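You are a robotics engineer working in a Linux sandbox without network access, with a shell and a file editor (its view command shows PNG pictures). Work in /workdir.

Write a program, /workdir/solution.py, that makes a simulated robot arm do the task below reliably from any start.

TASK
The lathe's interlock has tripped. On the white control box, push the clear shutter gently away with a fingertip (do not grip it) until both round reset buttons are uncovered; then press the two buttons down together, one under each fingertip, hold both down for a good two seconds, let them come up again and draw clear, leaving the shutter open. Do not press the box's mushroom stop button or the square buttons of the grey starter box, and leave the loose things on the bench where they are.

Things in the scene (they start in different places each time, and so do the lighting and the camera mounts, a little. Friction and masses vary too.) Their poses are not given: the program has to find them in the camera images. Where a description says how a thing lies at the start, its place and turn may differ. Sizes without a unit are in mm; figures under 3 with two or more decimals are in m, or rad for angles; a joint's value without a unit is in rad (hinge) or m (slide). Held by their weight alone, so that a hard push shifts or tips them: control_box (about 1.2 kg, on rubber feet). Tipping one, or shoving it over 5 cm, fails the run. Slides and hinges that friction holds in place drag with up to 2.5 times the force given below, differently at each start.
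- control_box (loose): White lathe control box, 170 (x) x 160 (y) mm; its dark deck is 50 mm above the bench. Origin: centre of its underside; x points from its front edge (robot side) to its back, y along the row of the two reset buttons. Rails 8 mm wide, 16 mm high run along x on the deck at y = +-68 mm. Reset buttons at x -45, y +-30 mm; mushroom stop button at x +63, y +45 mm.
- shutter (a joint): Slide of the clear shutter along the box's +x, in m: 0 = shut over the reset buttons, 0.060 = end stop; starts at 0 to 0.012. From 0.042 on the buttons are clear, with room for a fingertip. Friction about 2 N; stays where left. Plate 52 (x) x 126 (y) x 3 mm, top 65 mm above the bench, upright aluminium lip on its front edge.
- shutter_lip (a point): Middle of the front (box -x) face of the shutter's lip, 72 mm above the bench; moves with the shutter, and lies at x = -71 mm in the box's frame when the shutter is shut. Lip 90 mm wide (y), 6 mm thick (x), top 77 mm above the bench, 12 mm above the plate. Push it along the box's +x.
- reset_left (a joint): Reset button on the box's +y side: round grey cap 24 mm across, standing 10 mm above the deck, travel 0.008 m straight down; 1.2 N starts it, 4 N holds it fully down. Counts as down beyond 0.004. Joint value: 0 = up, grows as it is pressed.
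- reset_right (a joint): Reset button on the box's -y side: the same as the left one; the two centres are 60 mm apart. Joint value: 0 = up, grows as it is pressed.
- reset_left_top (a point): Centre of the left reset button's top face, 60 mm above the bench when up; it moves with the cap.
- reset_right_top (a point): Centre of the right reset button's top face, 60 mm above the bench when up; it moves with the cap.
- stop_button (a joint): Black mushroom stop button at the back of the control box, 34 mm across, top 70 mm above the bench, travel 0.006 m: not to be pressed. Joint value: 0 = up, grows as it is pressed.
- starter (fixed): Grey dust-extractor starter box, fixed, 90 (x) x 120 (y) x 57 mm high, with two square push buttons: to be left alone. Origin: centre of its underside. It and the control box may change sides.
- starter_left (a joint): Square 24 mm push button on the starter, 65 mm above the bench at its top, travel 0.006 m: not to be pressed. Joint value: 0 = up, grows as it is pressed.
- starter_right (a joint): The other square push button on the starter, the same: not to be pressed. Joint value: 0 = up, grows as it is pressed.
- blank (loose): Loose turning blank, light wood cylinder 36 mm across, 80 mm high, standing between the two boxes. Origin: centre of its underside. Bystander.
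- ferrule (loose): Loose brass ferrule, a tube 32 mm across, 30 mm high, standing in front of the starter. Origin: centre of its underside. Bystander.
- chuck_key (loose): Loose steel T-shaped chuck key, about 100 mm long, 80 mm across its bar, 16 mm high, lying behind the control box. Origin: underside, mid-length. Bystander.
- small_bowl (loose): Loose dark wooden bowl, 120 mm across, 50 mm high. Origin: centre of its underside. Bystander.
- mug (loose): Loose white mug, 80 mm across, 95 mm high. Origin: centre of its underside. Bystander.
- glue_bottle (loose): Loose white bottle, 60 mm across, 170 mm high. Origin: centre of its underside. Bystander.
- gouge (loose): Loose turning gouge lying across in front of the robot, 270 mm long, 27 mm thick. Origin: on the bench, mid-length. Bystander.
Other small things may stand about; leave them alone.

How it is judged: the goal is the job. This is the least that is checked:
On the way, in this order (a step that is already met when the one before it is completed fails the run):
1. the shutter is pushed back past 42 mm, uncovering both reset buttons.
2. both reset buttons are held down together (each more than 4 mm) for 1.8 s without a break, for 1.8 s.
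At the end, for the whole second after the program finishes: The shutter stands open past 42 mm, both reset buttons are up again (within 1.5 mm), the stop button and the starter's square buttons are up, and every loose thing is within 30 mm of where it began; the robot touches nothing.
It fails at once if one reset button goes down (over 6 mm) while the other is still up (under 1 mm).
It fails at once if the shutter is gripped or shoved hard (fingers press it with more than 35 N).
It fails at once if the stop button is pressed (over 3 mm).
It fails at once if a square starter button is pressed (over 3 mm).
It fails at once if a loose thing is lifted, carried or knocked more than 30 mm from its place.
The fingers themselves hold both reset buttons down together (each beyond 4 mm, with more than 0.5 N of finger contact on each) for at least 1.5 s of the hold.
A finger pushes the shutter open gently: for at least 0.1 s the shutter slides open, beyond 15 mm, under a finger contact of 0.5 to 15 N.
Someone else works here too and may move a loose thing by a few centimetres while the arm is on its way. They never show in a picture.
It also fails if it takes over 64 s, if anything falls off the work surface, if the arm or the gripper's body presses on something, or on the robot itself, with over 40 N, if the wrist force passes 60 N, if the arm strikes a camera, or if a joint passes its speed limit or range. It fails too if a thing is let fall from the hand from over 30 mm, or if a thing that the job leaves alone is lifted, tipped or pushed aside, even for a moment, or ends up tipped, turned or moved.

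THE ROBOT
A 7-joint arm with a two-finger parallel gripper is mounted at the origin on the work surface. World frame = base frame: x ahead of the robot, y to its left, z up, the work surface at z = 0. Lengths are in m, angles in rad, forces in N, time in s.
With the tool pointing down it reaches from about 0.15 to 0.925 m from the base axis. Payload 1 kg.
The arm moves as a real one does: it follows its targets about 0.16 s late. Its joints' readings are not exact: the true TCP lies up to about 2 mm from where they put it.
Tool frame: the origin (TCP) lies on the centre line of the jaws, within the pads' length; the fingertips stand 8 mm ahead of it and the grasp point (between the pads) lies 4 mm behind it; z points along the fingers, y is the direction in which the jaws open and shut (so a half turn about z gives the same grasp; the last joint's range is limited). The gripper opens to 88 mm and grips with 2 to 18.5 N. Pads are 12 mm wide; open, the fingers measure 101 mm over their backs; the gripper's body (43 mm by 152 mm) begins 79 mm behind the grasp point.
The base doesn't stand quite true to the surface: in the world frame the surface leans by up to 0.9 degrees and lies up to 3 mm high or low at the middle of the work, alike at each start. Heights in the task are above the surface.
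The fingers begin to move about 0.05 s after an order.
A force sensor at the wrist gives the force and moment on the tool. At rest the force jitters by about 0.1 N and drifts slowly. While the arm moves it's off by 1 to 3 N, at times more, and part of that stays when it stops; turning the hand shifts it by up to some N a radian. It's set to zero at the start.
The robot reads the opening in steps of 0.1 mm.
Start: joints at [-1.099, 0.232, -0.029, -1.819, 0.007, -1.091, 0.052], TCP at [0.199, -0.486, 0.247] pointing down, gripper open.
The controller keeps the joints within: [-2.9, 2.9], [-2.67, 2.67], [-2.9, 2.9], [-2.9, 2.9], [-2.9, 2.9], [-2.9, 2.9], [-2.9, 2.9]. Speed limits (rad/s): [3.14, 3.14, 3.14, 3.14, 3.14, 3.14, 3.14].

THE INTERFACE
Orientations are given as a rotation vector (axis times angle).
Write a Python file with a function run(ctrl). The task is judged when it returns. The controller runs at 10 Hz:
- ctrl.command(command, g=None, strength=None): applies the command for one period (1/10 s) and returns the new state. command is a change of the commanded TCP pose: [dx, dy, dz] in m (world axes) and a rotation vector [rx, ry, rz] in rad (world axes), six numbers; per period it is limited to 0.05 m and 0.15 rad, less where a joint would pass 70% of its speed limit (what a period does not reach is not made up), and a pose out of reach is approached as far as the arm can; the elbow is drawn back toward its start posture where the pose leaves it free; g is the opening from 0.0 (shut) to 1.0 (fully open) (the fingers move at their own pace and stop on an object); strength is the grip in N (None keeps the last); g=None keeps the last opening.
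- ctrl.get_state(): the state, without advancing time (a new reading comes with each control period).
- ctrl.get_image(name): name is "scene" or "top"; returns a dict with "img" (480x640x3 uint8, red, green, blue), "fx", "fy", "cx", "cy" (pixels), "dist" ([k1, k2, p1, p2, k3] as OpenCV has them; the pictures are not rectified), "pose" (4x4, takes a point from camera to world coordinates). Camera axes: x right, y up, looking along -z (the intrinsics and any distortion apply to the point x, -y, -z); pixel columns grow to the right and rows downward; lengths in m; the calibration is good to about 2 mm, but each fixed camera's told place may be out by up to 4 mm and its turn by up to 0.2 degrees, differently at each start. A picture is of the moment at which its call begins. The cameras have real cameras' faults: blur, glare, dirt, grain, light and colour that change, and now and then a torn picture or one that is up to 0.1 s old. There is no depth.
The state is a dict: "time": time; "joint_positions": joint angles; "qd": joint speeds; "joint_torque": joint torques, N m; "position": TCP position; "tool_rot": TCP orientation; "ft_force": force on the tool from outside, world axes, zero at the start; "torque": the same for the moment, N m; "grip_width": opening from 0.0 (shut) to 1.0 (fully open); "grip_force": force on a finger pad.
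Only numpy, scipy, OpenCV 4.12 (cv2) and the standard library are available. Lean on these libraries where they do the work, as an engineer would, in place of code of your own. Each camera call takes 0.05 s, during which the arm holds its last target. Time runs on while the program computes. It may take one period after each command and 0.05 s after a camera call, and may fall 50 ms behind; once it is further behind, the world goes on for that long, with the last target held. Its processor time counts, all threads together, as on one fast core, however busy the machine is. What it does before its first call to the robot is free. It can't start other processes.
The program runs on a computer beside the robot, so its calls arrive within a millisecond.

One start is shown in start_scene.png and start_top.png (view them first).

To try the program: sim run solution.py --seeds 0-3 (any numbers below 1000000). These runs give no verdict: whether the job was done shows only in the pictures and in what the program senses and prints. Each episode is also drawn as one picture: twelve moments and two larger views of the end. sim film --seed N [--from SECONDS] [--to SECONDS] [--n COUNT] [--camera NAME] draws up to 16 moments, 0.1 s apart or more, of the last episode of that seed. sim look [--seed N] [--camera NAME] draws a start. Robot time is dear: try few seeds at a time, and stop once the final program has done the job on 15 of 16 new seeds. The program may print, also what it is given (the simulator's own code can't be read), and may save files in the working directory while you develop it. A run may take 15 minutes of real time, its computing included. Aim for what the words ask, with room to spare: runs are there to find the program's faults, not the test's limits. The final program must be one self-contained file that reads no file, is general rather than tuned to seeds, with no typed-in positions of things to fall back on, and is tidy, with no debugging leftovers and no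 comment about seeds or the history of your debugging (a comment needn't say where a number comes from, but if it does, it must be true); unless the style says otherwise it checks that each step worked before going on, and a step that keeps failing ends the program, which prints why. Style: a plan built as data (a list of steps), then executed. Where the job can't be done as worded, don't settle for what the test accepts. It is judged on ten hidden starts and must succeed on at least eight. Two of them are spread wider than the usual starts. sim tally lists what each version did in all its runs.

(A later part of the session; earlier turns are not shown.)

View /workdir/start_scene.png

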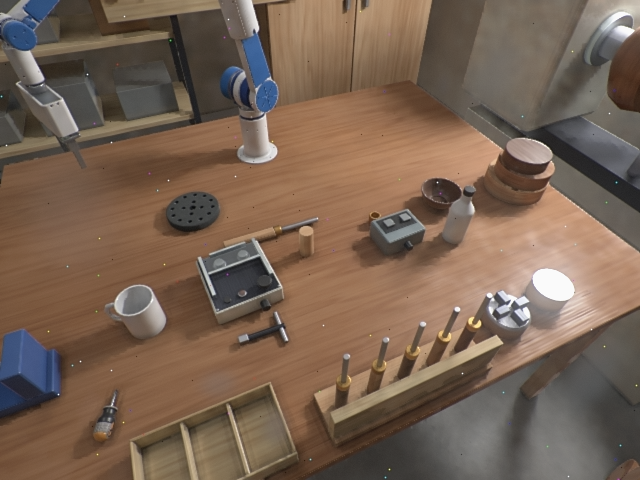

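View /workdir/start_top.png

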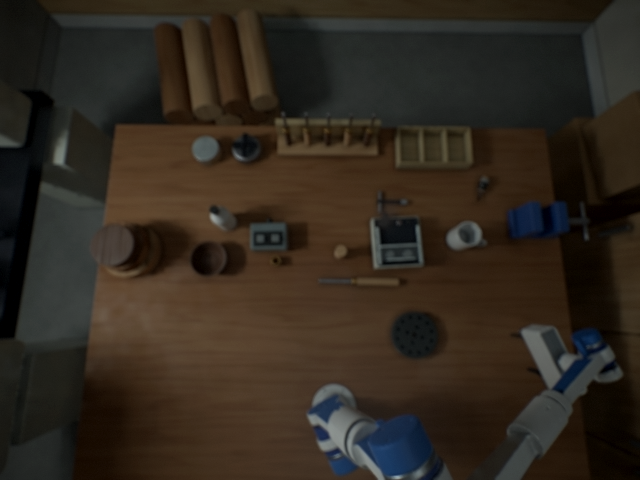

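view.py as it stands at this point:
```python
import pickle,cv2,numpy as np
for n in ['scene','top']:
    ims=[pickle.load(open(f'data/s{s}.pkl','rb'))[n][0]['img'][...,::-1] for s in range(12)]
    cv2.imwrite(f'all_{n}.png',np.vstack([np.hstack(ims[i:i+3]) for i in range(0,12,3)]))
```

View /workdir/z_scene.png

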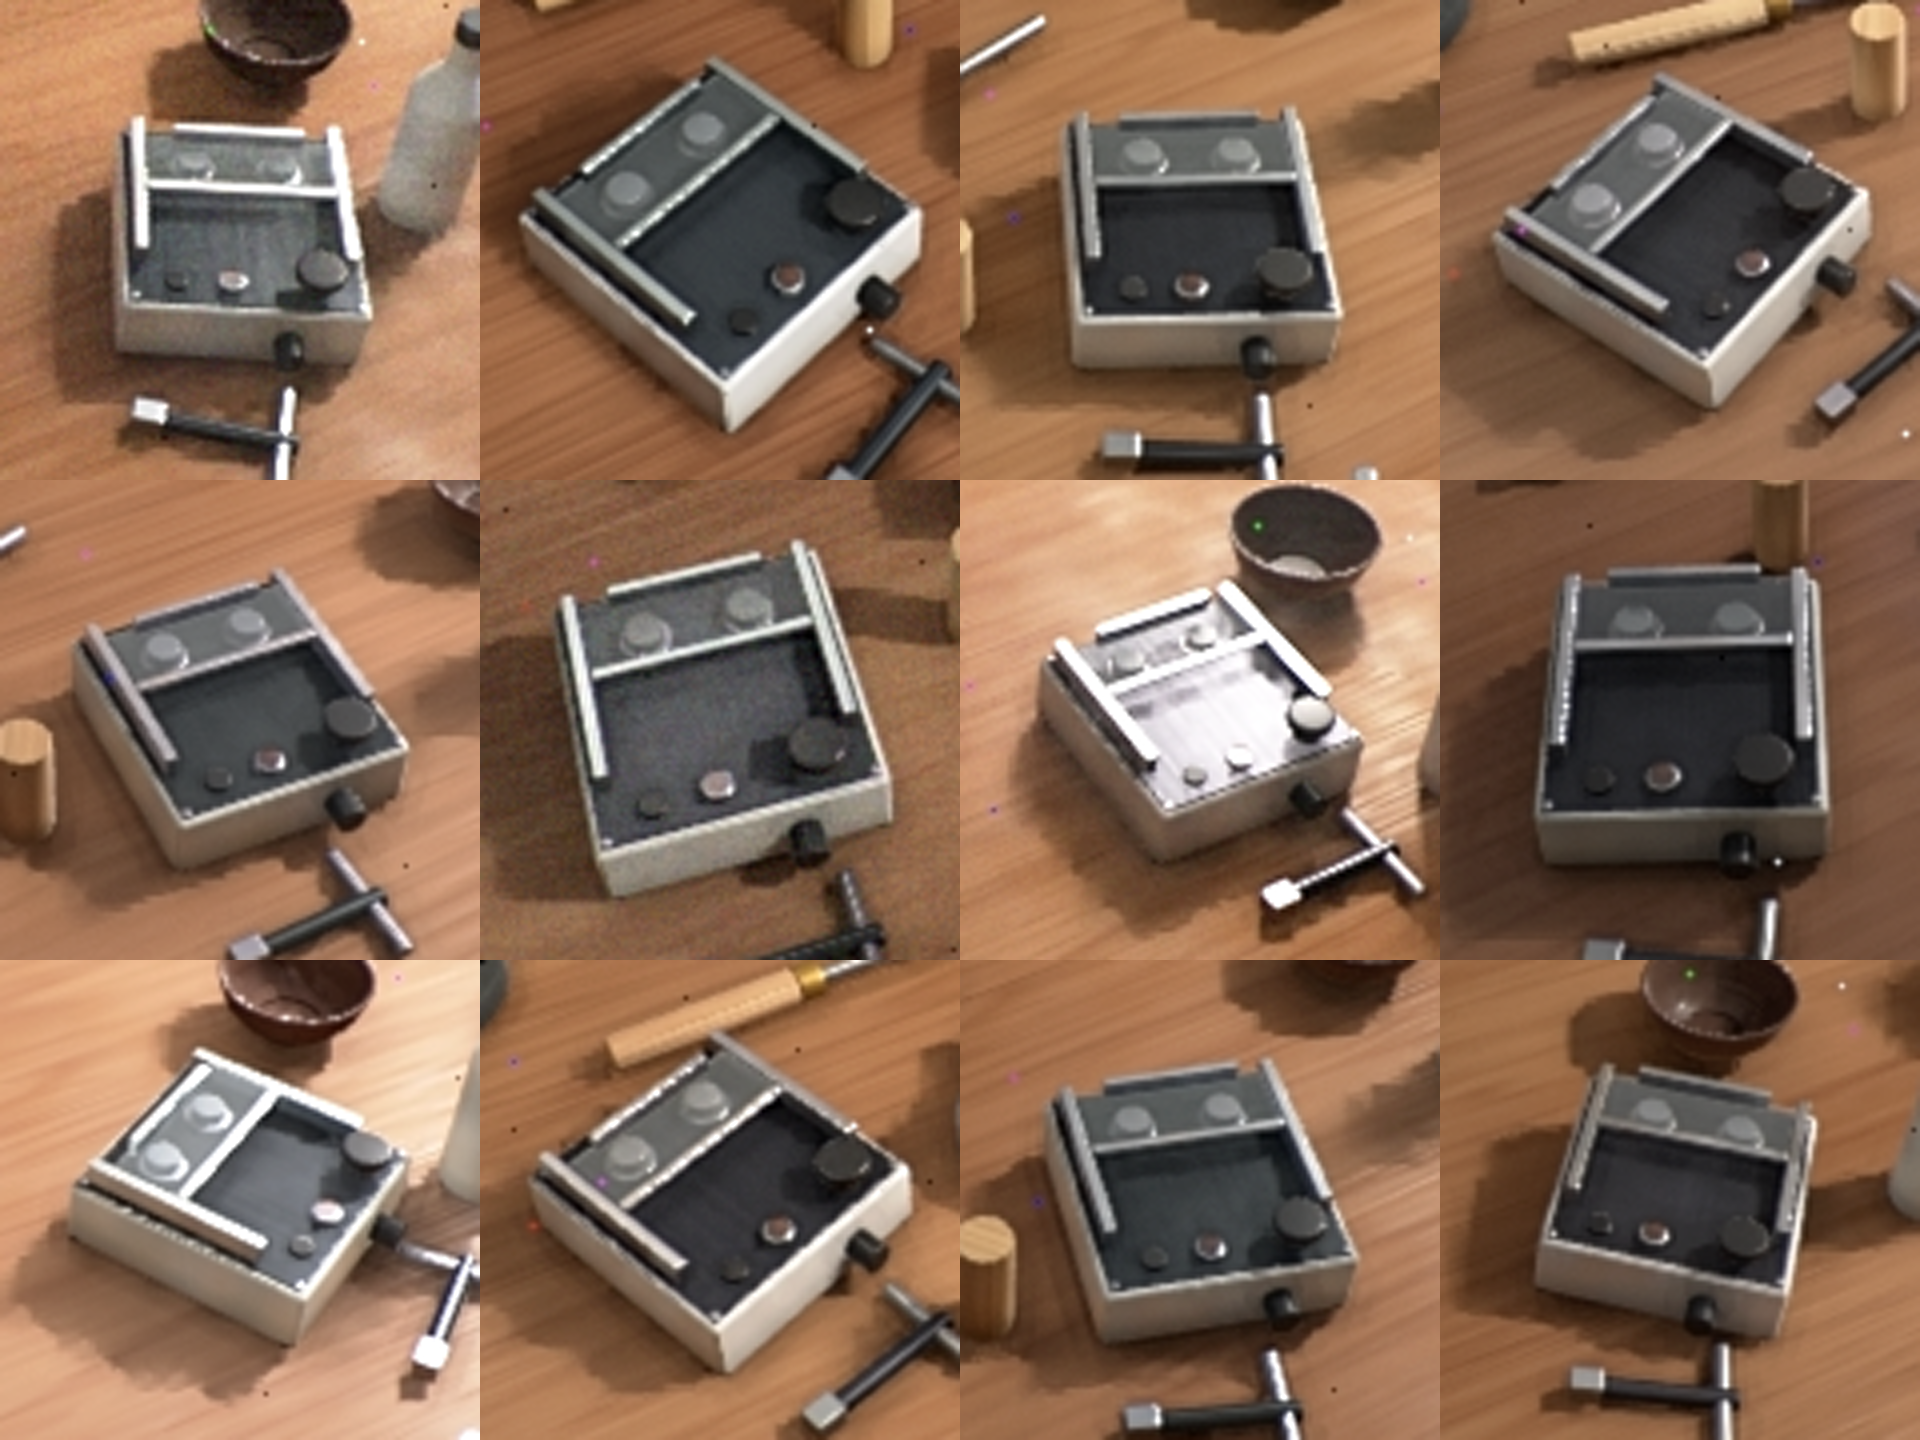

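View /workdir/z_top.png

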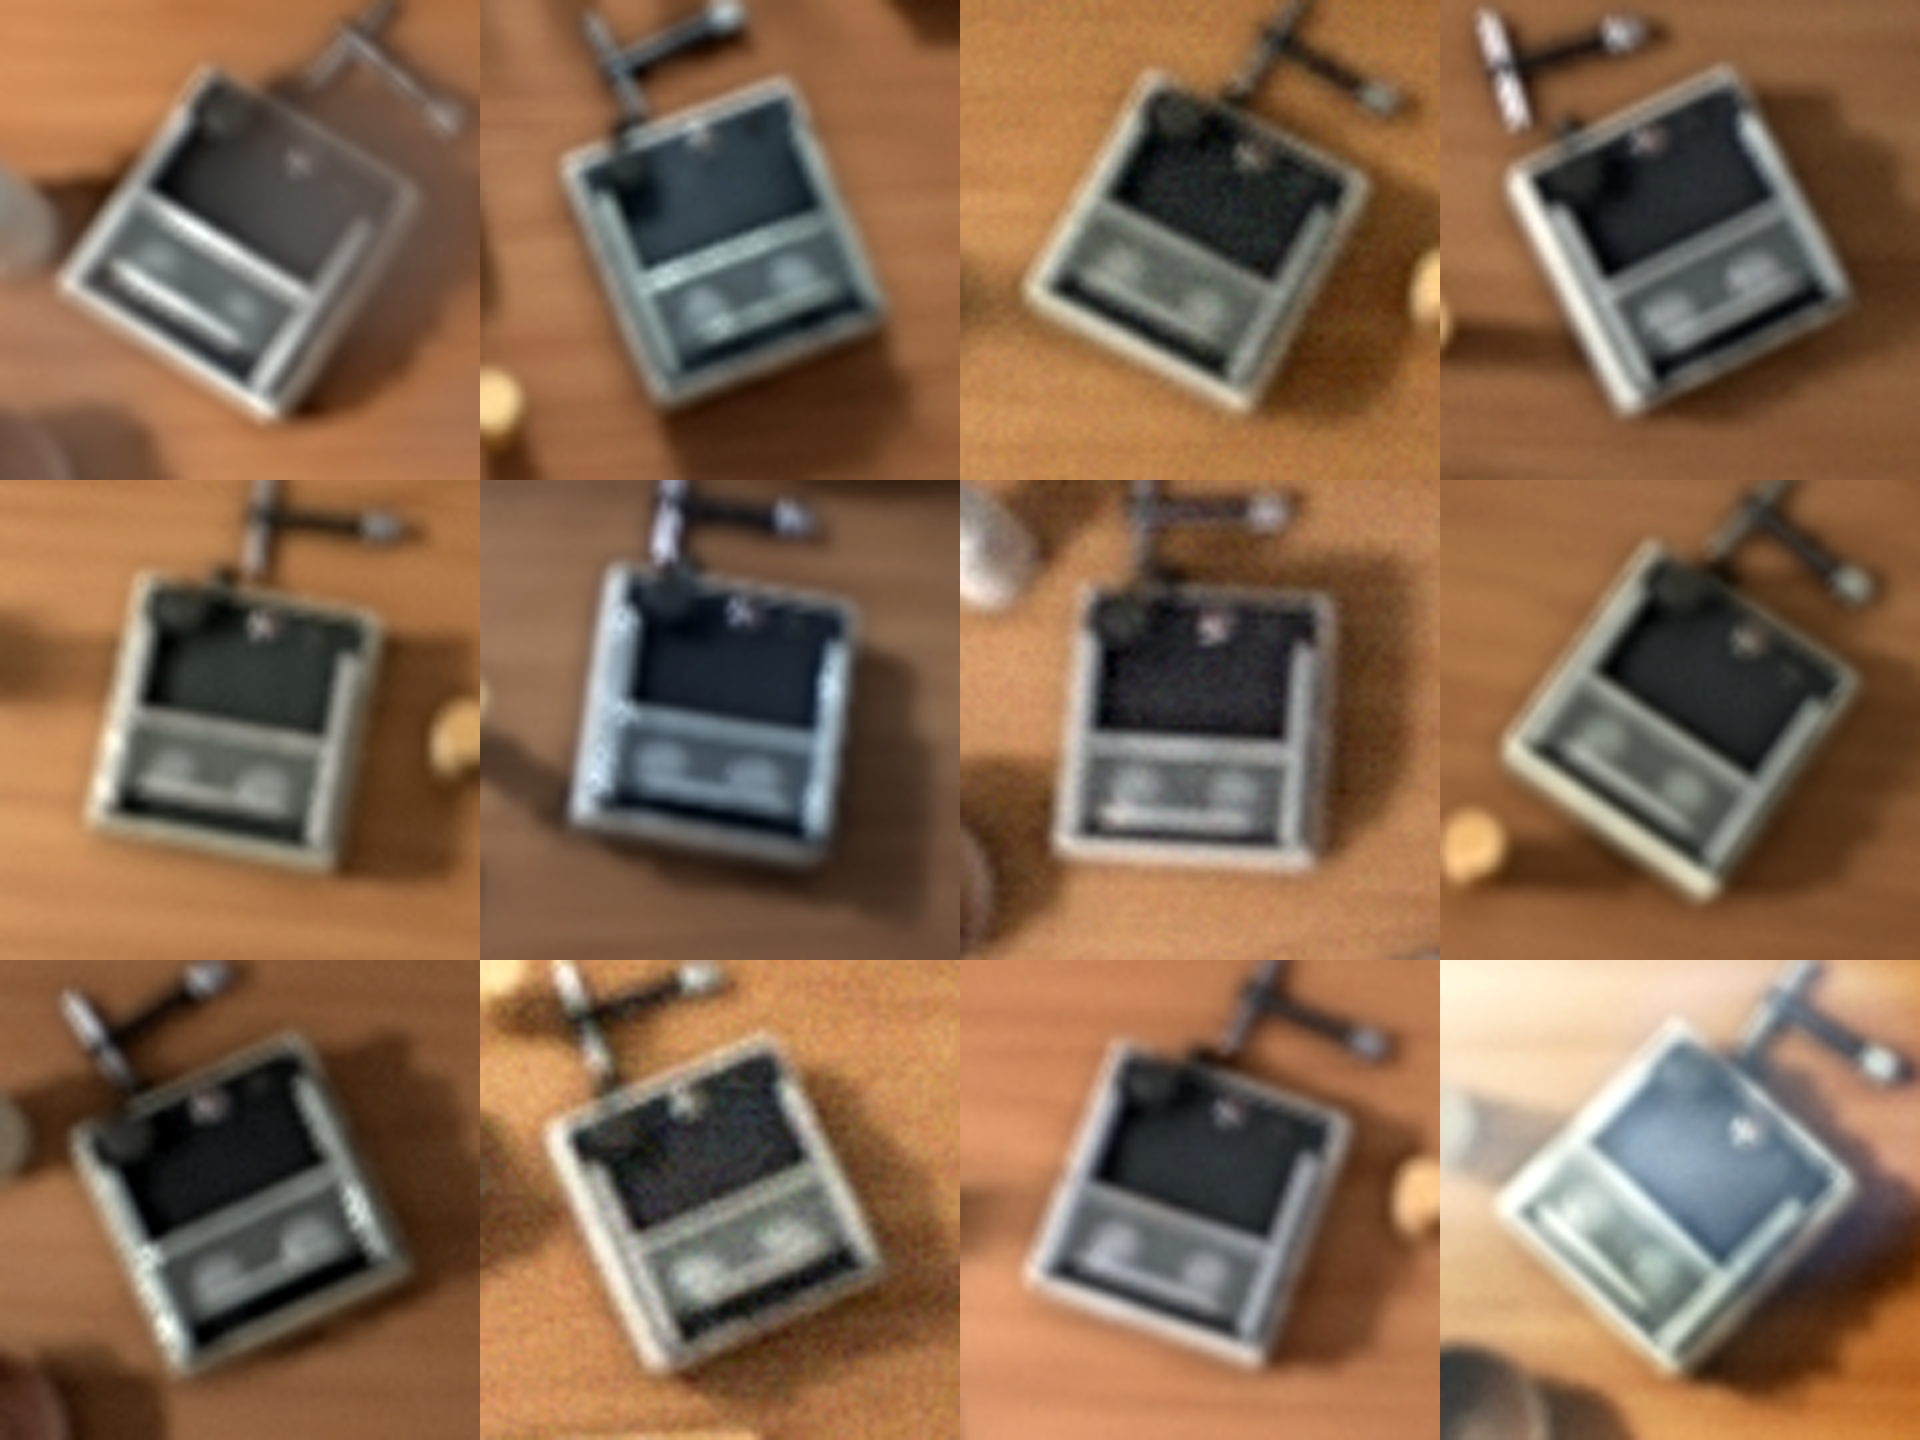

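```bash
cd /workdir; cat > vis.py <<'E'
import cv2, numpy as np
from scipy.spatial.transform import Rotation
cv2.setNumThreads(1)
G=dict(rail0=-.078,rail1=.047,deckx=.081,decky=.076,bar0=-.024,bar1=-.019,barz=.067,foot=.003,rim=.049,lampx=.063,lampy=-.008,lampr=.009,lampz=.056,
 knobx=.063,knoby=-.042,knobr=.008,knobz=.054,glandy=.028,glandz=.025,glandl=.02,glandr=.009,collar=.015,collarz=.053,stop0=.061,bx=.085,by=.08,railz=.066,raily=.068,lipx=-.071,btnx=-.045)
def cuboid(x0,x1,y0,y1,z0,z1):
    return prism(np.array([[x0,y0],[x1,y0],[x1,y1],[x0,y1]]),z0,z1)
def prism(o,z0,z1):
    return np.c_[o,np.full(len(o),z0)],np.c_[o,np.full(len(o),z1)]
def cylinder(x,y,r,z0,z1):
    a=np.linspace(0,2*np.pi,12,endpoint=False)
    return prism(np.c_[x+r*np.cos(a),y+r*np.sin(a)],z0,z1)
def to_world(pose,p):
    return p@Rotation.from_euler('z',pose[3]).as_matrix().T+pose[:3]
class View:
    def __init__(s,frames,blur):
        f=frames[0]; s.blur=blur
        s.img=np.median([g['img'] for g in frames],0).astype(np.float32)
        s.K=np.array([[f['fx'],0,f['cx']],[0,f['fy'],f['cy']],[0,0,1]]);s.dist=np.asarray(f['dist'],float)
        T=np.asarray(f['pose']);s.eye=T[:3,3];R=(T[:3,:3]*[1,-1,-1]).T
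        s.rvec=cv2.Rodrigues(R)[0];s.tvec=-R@s.eye
    def project(s,p):
        return cv2.projectPoints(np.ascontiguousarray(p,float).reshape(-1,3),s.rvec,s.tvec,s.K,s.dist)[0].reshape(-1,2)
CELL=.004
def plan_template(yaw,slide):
    n=61;c=(np.arange(n*3)-(n*3-1)/2)*CELL/3
    X,Y=np.meshgrid(c,c,indexing='ij')
    x=X*np.cos(yaw)+Y*np.sin(yaw);y=np.abs(-X*np.sin(yaw)+Y*np.cos(yaw))
    body=(abs(x)<.085)&(y<.08)
    g=np.where(body,.8,.45)
    g[(abs(x)<.079)&(y<.074)]=.1
    g[(x>-.071+slide)&(x<-.019+slide)&(y<.063)]=.45
    g[(abs(x+.021-slide)<.004)&(y<.063)]=.7
    g[(abs(x+.068-slide)<.004)&(y<.045)]=.7
    g[(x>-.078)&(x<.047)&(abs(y-.068)<.005)]=.7
    return [cv2.GaussianBlur(cv2.resize(a.astype(np.float32),(n,n),interpolation=cv2.INTER_AREA),(0,0),1) for a in (g,~body)]
def coarse(views):
    xs=np.arange(.1,1.,CELL);ys=np.arange(-.6,.6,CELL)
    X,Y=np.meshgrid(xs,ys,indexing='ij');P=np.stack([X,Y,np.full_like(X,.056)],-1)
    maps=[]
    for v in views:
        uv=v.project(P).reshape(*X.shape,2).astype(np.float32)
        im=cv2.GaussianBlur(cv2.remap(v.img,uv,None,cv2.INTER_LINEAR,borderMode=cv2.BORDER_REPLICATE),(0,0),.8)
        maps.append((im.mean(2),(im[...,0]-im[...,2])/(im.sum(2)+20)))
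    yaws=np.radians(np.arange(-90,91,6));sc=[]
    for yaw in yaws:
        t=plan_template(yaw,.006)
        sc.append(sum(cv2.matchTemplate(m,k,cv2.TM_CCOEFF_NORMED) for mm in maps for m,k in zip(mm,t))/(2*len(maps)))
    sc=np.array(sc);out=[]
    for _ in range(3):
        k,i,j=np.unravel_index(sc.argmax(),sc.shape)
        out.append((sc[k,i,j],np.array([xs[i+30],ys[j+30],0,yaws[k],.006])))
        sc[max(k-5,0):k+6,max(i-12,0):i+13,max(j-12,0):j+13]=-1
    return out
def solids(s):
    g=G
    low=[cuboid(-g['bx'],g['bx'],-g['by'],g['by'],g['foot'],g['rim']),cuboid(-g['deckx'],g['deckx'],-g['decky'],g['decky'],.05,.05),
      cylinder(g['lampx'],g['lampy'],g['lampr'],.05,g['lampz']),cylinder(g['knobx'],g['knoby'],g['knobr'],.05,g['knobz'])]
    for y in(-.03,.03): low+=[cylinder(g['btnx'],y,g['collar'],.05,g['collarz']),cylinder(g['btnx'],y,.012,g['collarz'],.06)]
    plate=cuboid(g['lipx']+s,g['lipx']+.052+s,-.063,.063,.065,.065)
    high=[cuboid(g['rail0'],g['rail1'],y-.004,y+.004,.05,g['railz']) for y in (-g['raily'],g['raily'])]
    high+=[cuboid(g['bar0']+s,g['bar1']+s,-.063,.063,.062,g['barz']),cuboid(g['lipx']+s,g['lipx']+.006+s,-.045,.045,.065,.077),cylinder(.063,.045,.017,g['stop0'],.07)]
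    return low,plate,high
SS=4
def render(v,pose,org,shape):
    lab=np.zeros((shape[0]*SS,shape[1]*SS),np.uint8)
    R=Rotation.from_euler('z',pose[3]).as_matrix();eye=(v.eye-pose[:3])@R
    low,plate,high=solids(pose[4])
    faces=[]
    a=np.linspace(0,2*np.pi,13)
    rim=np.c_[.2*np.cos(a),.2*np.sin(a),0*a]
    for i in range(12): faces.append((i,np.array([[0,0,0],rim[i],rim[i+1]])))
    def add(k,sol):
        b,t=sol;n=len(b);base=12+3*k
        if t[0,2]>b[0,2]:
          for i in range(n):
            j=(i+1)%n;e=b[j]-b[i];d=eye-b[i]
            if e[1]*d[0]-e[0]*d[1]>0: faces.append((base+1+(i%2 if n==4 else 0),np.array([b[i],b[j],t[j],t[i]])))
        faces.append((base,t))
    for k,sol in enumerate(low): add(k,sol)
    faces.append((-1,plate[1]))
    far=0 if eye[1]>0 else 1
    for k in [far,2,3,1-far,4] if eye[0]<0 else [far,3,2,1-far,4]: add(len(low)+k,high[k])
    uv=v.project(np.vstack([f for _,f in faces])@R.T+pose[:3])
    uv=np.round((((uv-org)+.5)*SS-.5)*16).astype(np.int32);i=0
    for l,f in faces:
        p=uv[i:i+len(f)];i+=len(f)
        if l>=0: cv2.fillConvexPoly(lab,p,l,shift=4)
        else:
            m=np.zeros_like(lab);cv2.fillConvexPoly(m,p,1,shift=4);m=m>0
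            lab[m]=UNDER[lab[m]]
    return lab
NL=12+3*13+4
UNDER=np.full(256,NL-4,np.uint8);UNDER[[27,33]]=NL-3;UNDER[[28,34]]=NL-2;UNDER[[24,25,30,31]]=NL-1
class Fit:
    def __init__(s,v,pose):
        s.v=v
        c=np.vstack(cuboid(-.093,.093,-.088,.088,0,.072));uv=v.project(to_world(pose,c))
        s.org=np.maximum(np.floor(uv.min(0)).astype(int)-2,0);hi=np.ceil(uv.max(0)).astype(int)+3
        s.img=v.img[s.org[1]:hi[1],s.org[0]:hi[0]];s.shape=s.img.shape[:2]
        m=np.zeros(s.shape,np.uint8);cv2.fillConvexPoly(m,cv2.convexHull(np.round(uv-s.org).astype(np.int32)),1)
        s.mask=m>0;s.y=s.img[s.mask]
        h,w=s.shape
        s.idx=(np.arange(h*w).reshape(h,w).repeat(SS,0).repeat(SS,1)*NL).ravel()
    def cover(s,pose):
        lab=render(s.v,pose,s.org,s.shape)
        A=np.bincount(s.idx+lab.ravel(),minlength=s.mask.size*NL).astype(np.float32).reshape(*s.shape,NL)/SS**2
        return cv2.GaussianBlur(A,(0,0),s.v.blur)[s.mask]
    def paint(s,pose,col):
        lab=render(s.v,pose,s.org,s.shape)
        lut=np.zeros((256,1,3),np.float32);lut[:NL,0]=col
        im=cv2.resize(cv2.LUT(cv2.merge([lab]*3),lut),s.shape[::-1],interpolation=cv2.INTER_AREA)
        return cv2.GaussianBlur(im,(0,0),s.v.blur)
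    def colours(s,pose):
        A=s.cover(pose);w=np.ones(len(A),np.float32);sc=.35*np.linalg.norm(s.y.std(0));mean=s.y.mean(0)
        for _ in range(2):
            Aw=A*w[:,None]
            col=np.linalg.solve(Aw.T@A+.05*np.eye(NL),Aw.T@(s.y-mean))+mean
            r=s.y-A@col.astype(np.float32);e=(r**2).sum(1)/sc**2;w=1/(1+e)
        return col,r,w,np.log1p(e).mean(),A
    def refine(s,pose,n=8):
        pose=pose.copy();free=[0,1,3,4];st=[.001,.001,0,.012,.001]
        for it in range(n):
            col,r,w,cost,A=s.colours(pose)
            J=[]
            for k in free:
                d=np.zeros(5);d[k]=st[k]
                j=(s.paint(pose+d,col)-s.paint(pose-d,col))[s.mask]/2
                Aw=A*w[:,None]
                J.append(j)
            J=np.concatenate(J,1);J=J-A@np.linalg.solve(Aw.T@A+.05*np.eye(NL),Aw.T@J).astype(np.float32)
            J=(J.reshape(-1,4,3)*np.sqrt(w)[:,None,None]).transpose(0,2,1).reshape(-1,4)
            d=np.linalg.lstsq(J,(r*np.sqrt(w)[:,None]).ravel(),rcond=None)[0]*1.3
            pose[free]+=np.clip(d,-4,4)*np.array(st)[free]
            if abs(d).max()<.1:break
        return pose,cost,it
E
cat > t1.py <<'E'
import os;os.environ['OPENBLAS_NUM_THREADS']='1'
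import pickle,time,sys
from vis import *
rows=[];res={}
for s in range(12):
    d=pickle.load(open(f'data/s{s}.pkl','rb'));vs=[View(d['scene'],.7),View(d['top'],1.3)]
    t=time.time();c=coarse(vs);t1=time.time()-t
    print(s,[round(float(a),2) for a,_ in c],c[0][1].round(3),'%.2fs'%t1)
    for k,v in enumerate(vs):
        t=time.time();p,cost,it=Fit(v,c[0][1]).refine(c[0][1]);f=Fit(v,p);p,cost,it2=f.refine(p);res[s,k]=p
        print('   ',(p*[1e3,1e3,1e3,57.3,1e3]).round(1),round(cost,3),it,it2,'%.2fs'%(time.time()-t))
        if k==0 and s<8: rows.append(np.hstack([cv2.resize(a,(450,450),interpolation=cv2.INTER_CUBIC) for a in (f.img,f.paint(p,f.colours(p)[0]))]))
cv2.imwrite('fit.png',np.vstack([np.hstack(rows[i:i+2]) for i in range(0,8,2)]).clip(0,255)[...,::-1].astype(np.uint8))
pickle.dump(res,open('res.pkl','wb'))
E
python3 t1.py
```

View /workdir/fit.png

```text
0 [0.62, 0.58, 0.57] [ 0.572  0.264  0.    -0.628  0.006] 0.74s
    [561.9 266.8   0.  -31.6  18.2] 0.836 7 6 0.62s
    [575.8 262.2   0.  -31.2   7.1] 0.498 7 7 0.92s
1 [0.69, 0.54, 0.53] [ 0.616 -0.108  0.     0.314  0.006] 0.68s
    [ 616.8 -112.9    0.    18.8    4.9] 0.431 7 0 0.87s
    [ 608.5 -104.5    0.    18.4    9.2] 0.516 7 7 0.96s
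2 [0.79, 0.6, 0.57] [ 0.62   0.132  0.    -0.524  0.006] 0.52s
    [612.9 133.8   0.  -26.4  14.9] 0.472 7 5 0.77s
    [622.4 130.9   0.  -26.7   4.4] 0.259 7 7 0.59s
3 [0.75, 0.54, 0.53] [ 0.544 -0.14   0.     0.419  0.006] 0.49s
    [ 543.9 -143.3    0.    27.6    6.9] 0.549 6 0 0.68s
    [ 542.6 -145.6    0.    26.9   11.1] 0.349 7 1 0.63s
4 [0.78, 0.58, 0.58] [ 0.58   0.132  0.    -0.105  0.006] 0.49s
    [576.9 133.2   0.   -4.4   8. ] 0.533 6 1 0.57s
    [581.  129.6   0.   -5.1   7.5] 0.294 3 1 0.20s
5 [0.73, 0.54, 0.53] [ 0.624 -0.184  0.    -0.209  0.006] 0.35s
    [ 626.1 -188.8    0.    -9.6    4.1] 0.638 7 0 0.48s
    [ 623.  -186.8    0.   -10.5    4.6] 0.299 7 2 0.47s
6 [0.54, 0.51, 0.5] [ 0.524  0.236  0.    -0.105  0.006] 0.36s
    [521.2 233.3   0.   -1.4   5.1] 0.612 7 7 0.75s
    [525.1 231.8   0.   -2.5   0.6] 0.284 6 1 0.29s
7 [0.78, 0.56, 0.53] [ 0.604 -0.088  0.    -0.524  0.006] 0.28s
    [604.7 -87.5   0.  -29.1   7.4] 0.535 4 0 0.28s
    [607.  -90.1   0.  -29.4   2. ] 0.269 7 7 0.60s
8 [0.69, 0.5, 0.49] [0.576 0.22  0.    0.419 0.006] 0.40s
    [580.6 216.5   0.   27.5   3.2] 0.725 7 0 0.50s
    [576.8 218.9   0.   26.7   9.4] 0.316 7 7 0.60s
9 [0.76, 0.55, 0.55] [ 0.528 -0.132  0.     0.314  0.006] 0.30s
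    [ 523.3 -134.7    0.    21.2    9.7] 0.574 6 0 0.42s
    [ 528.6 -135.3    0.    20.2   13.5] 0.37 7 7 0.58s
10 [0.77, 0.59, 0.58] [ 0.608  0.148  0.    -0.314  0.006] 0.28s
    [606.7 148.9   0.  -17.5  10.4] 0.565 5 0 0.31s
    [608.1 143.2   0.  -18.2   1. ] 0.275 7 3 0.40s
11 [0.58, 0.47, 0.44] [ 0.548  0.236  0.    -0.733  0.006] 0.31s
    [546.4 235.3   0.  -42.8   1.9] 0.598 7 0 0.37s
    [ 5.452e+02  2.336e+02  0.000e+00 -4.330e+01  2.000e-01] 0.645 7 7 0.66s
```

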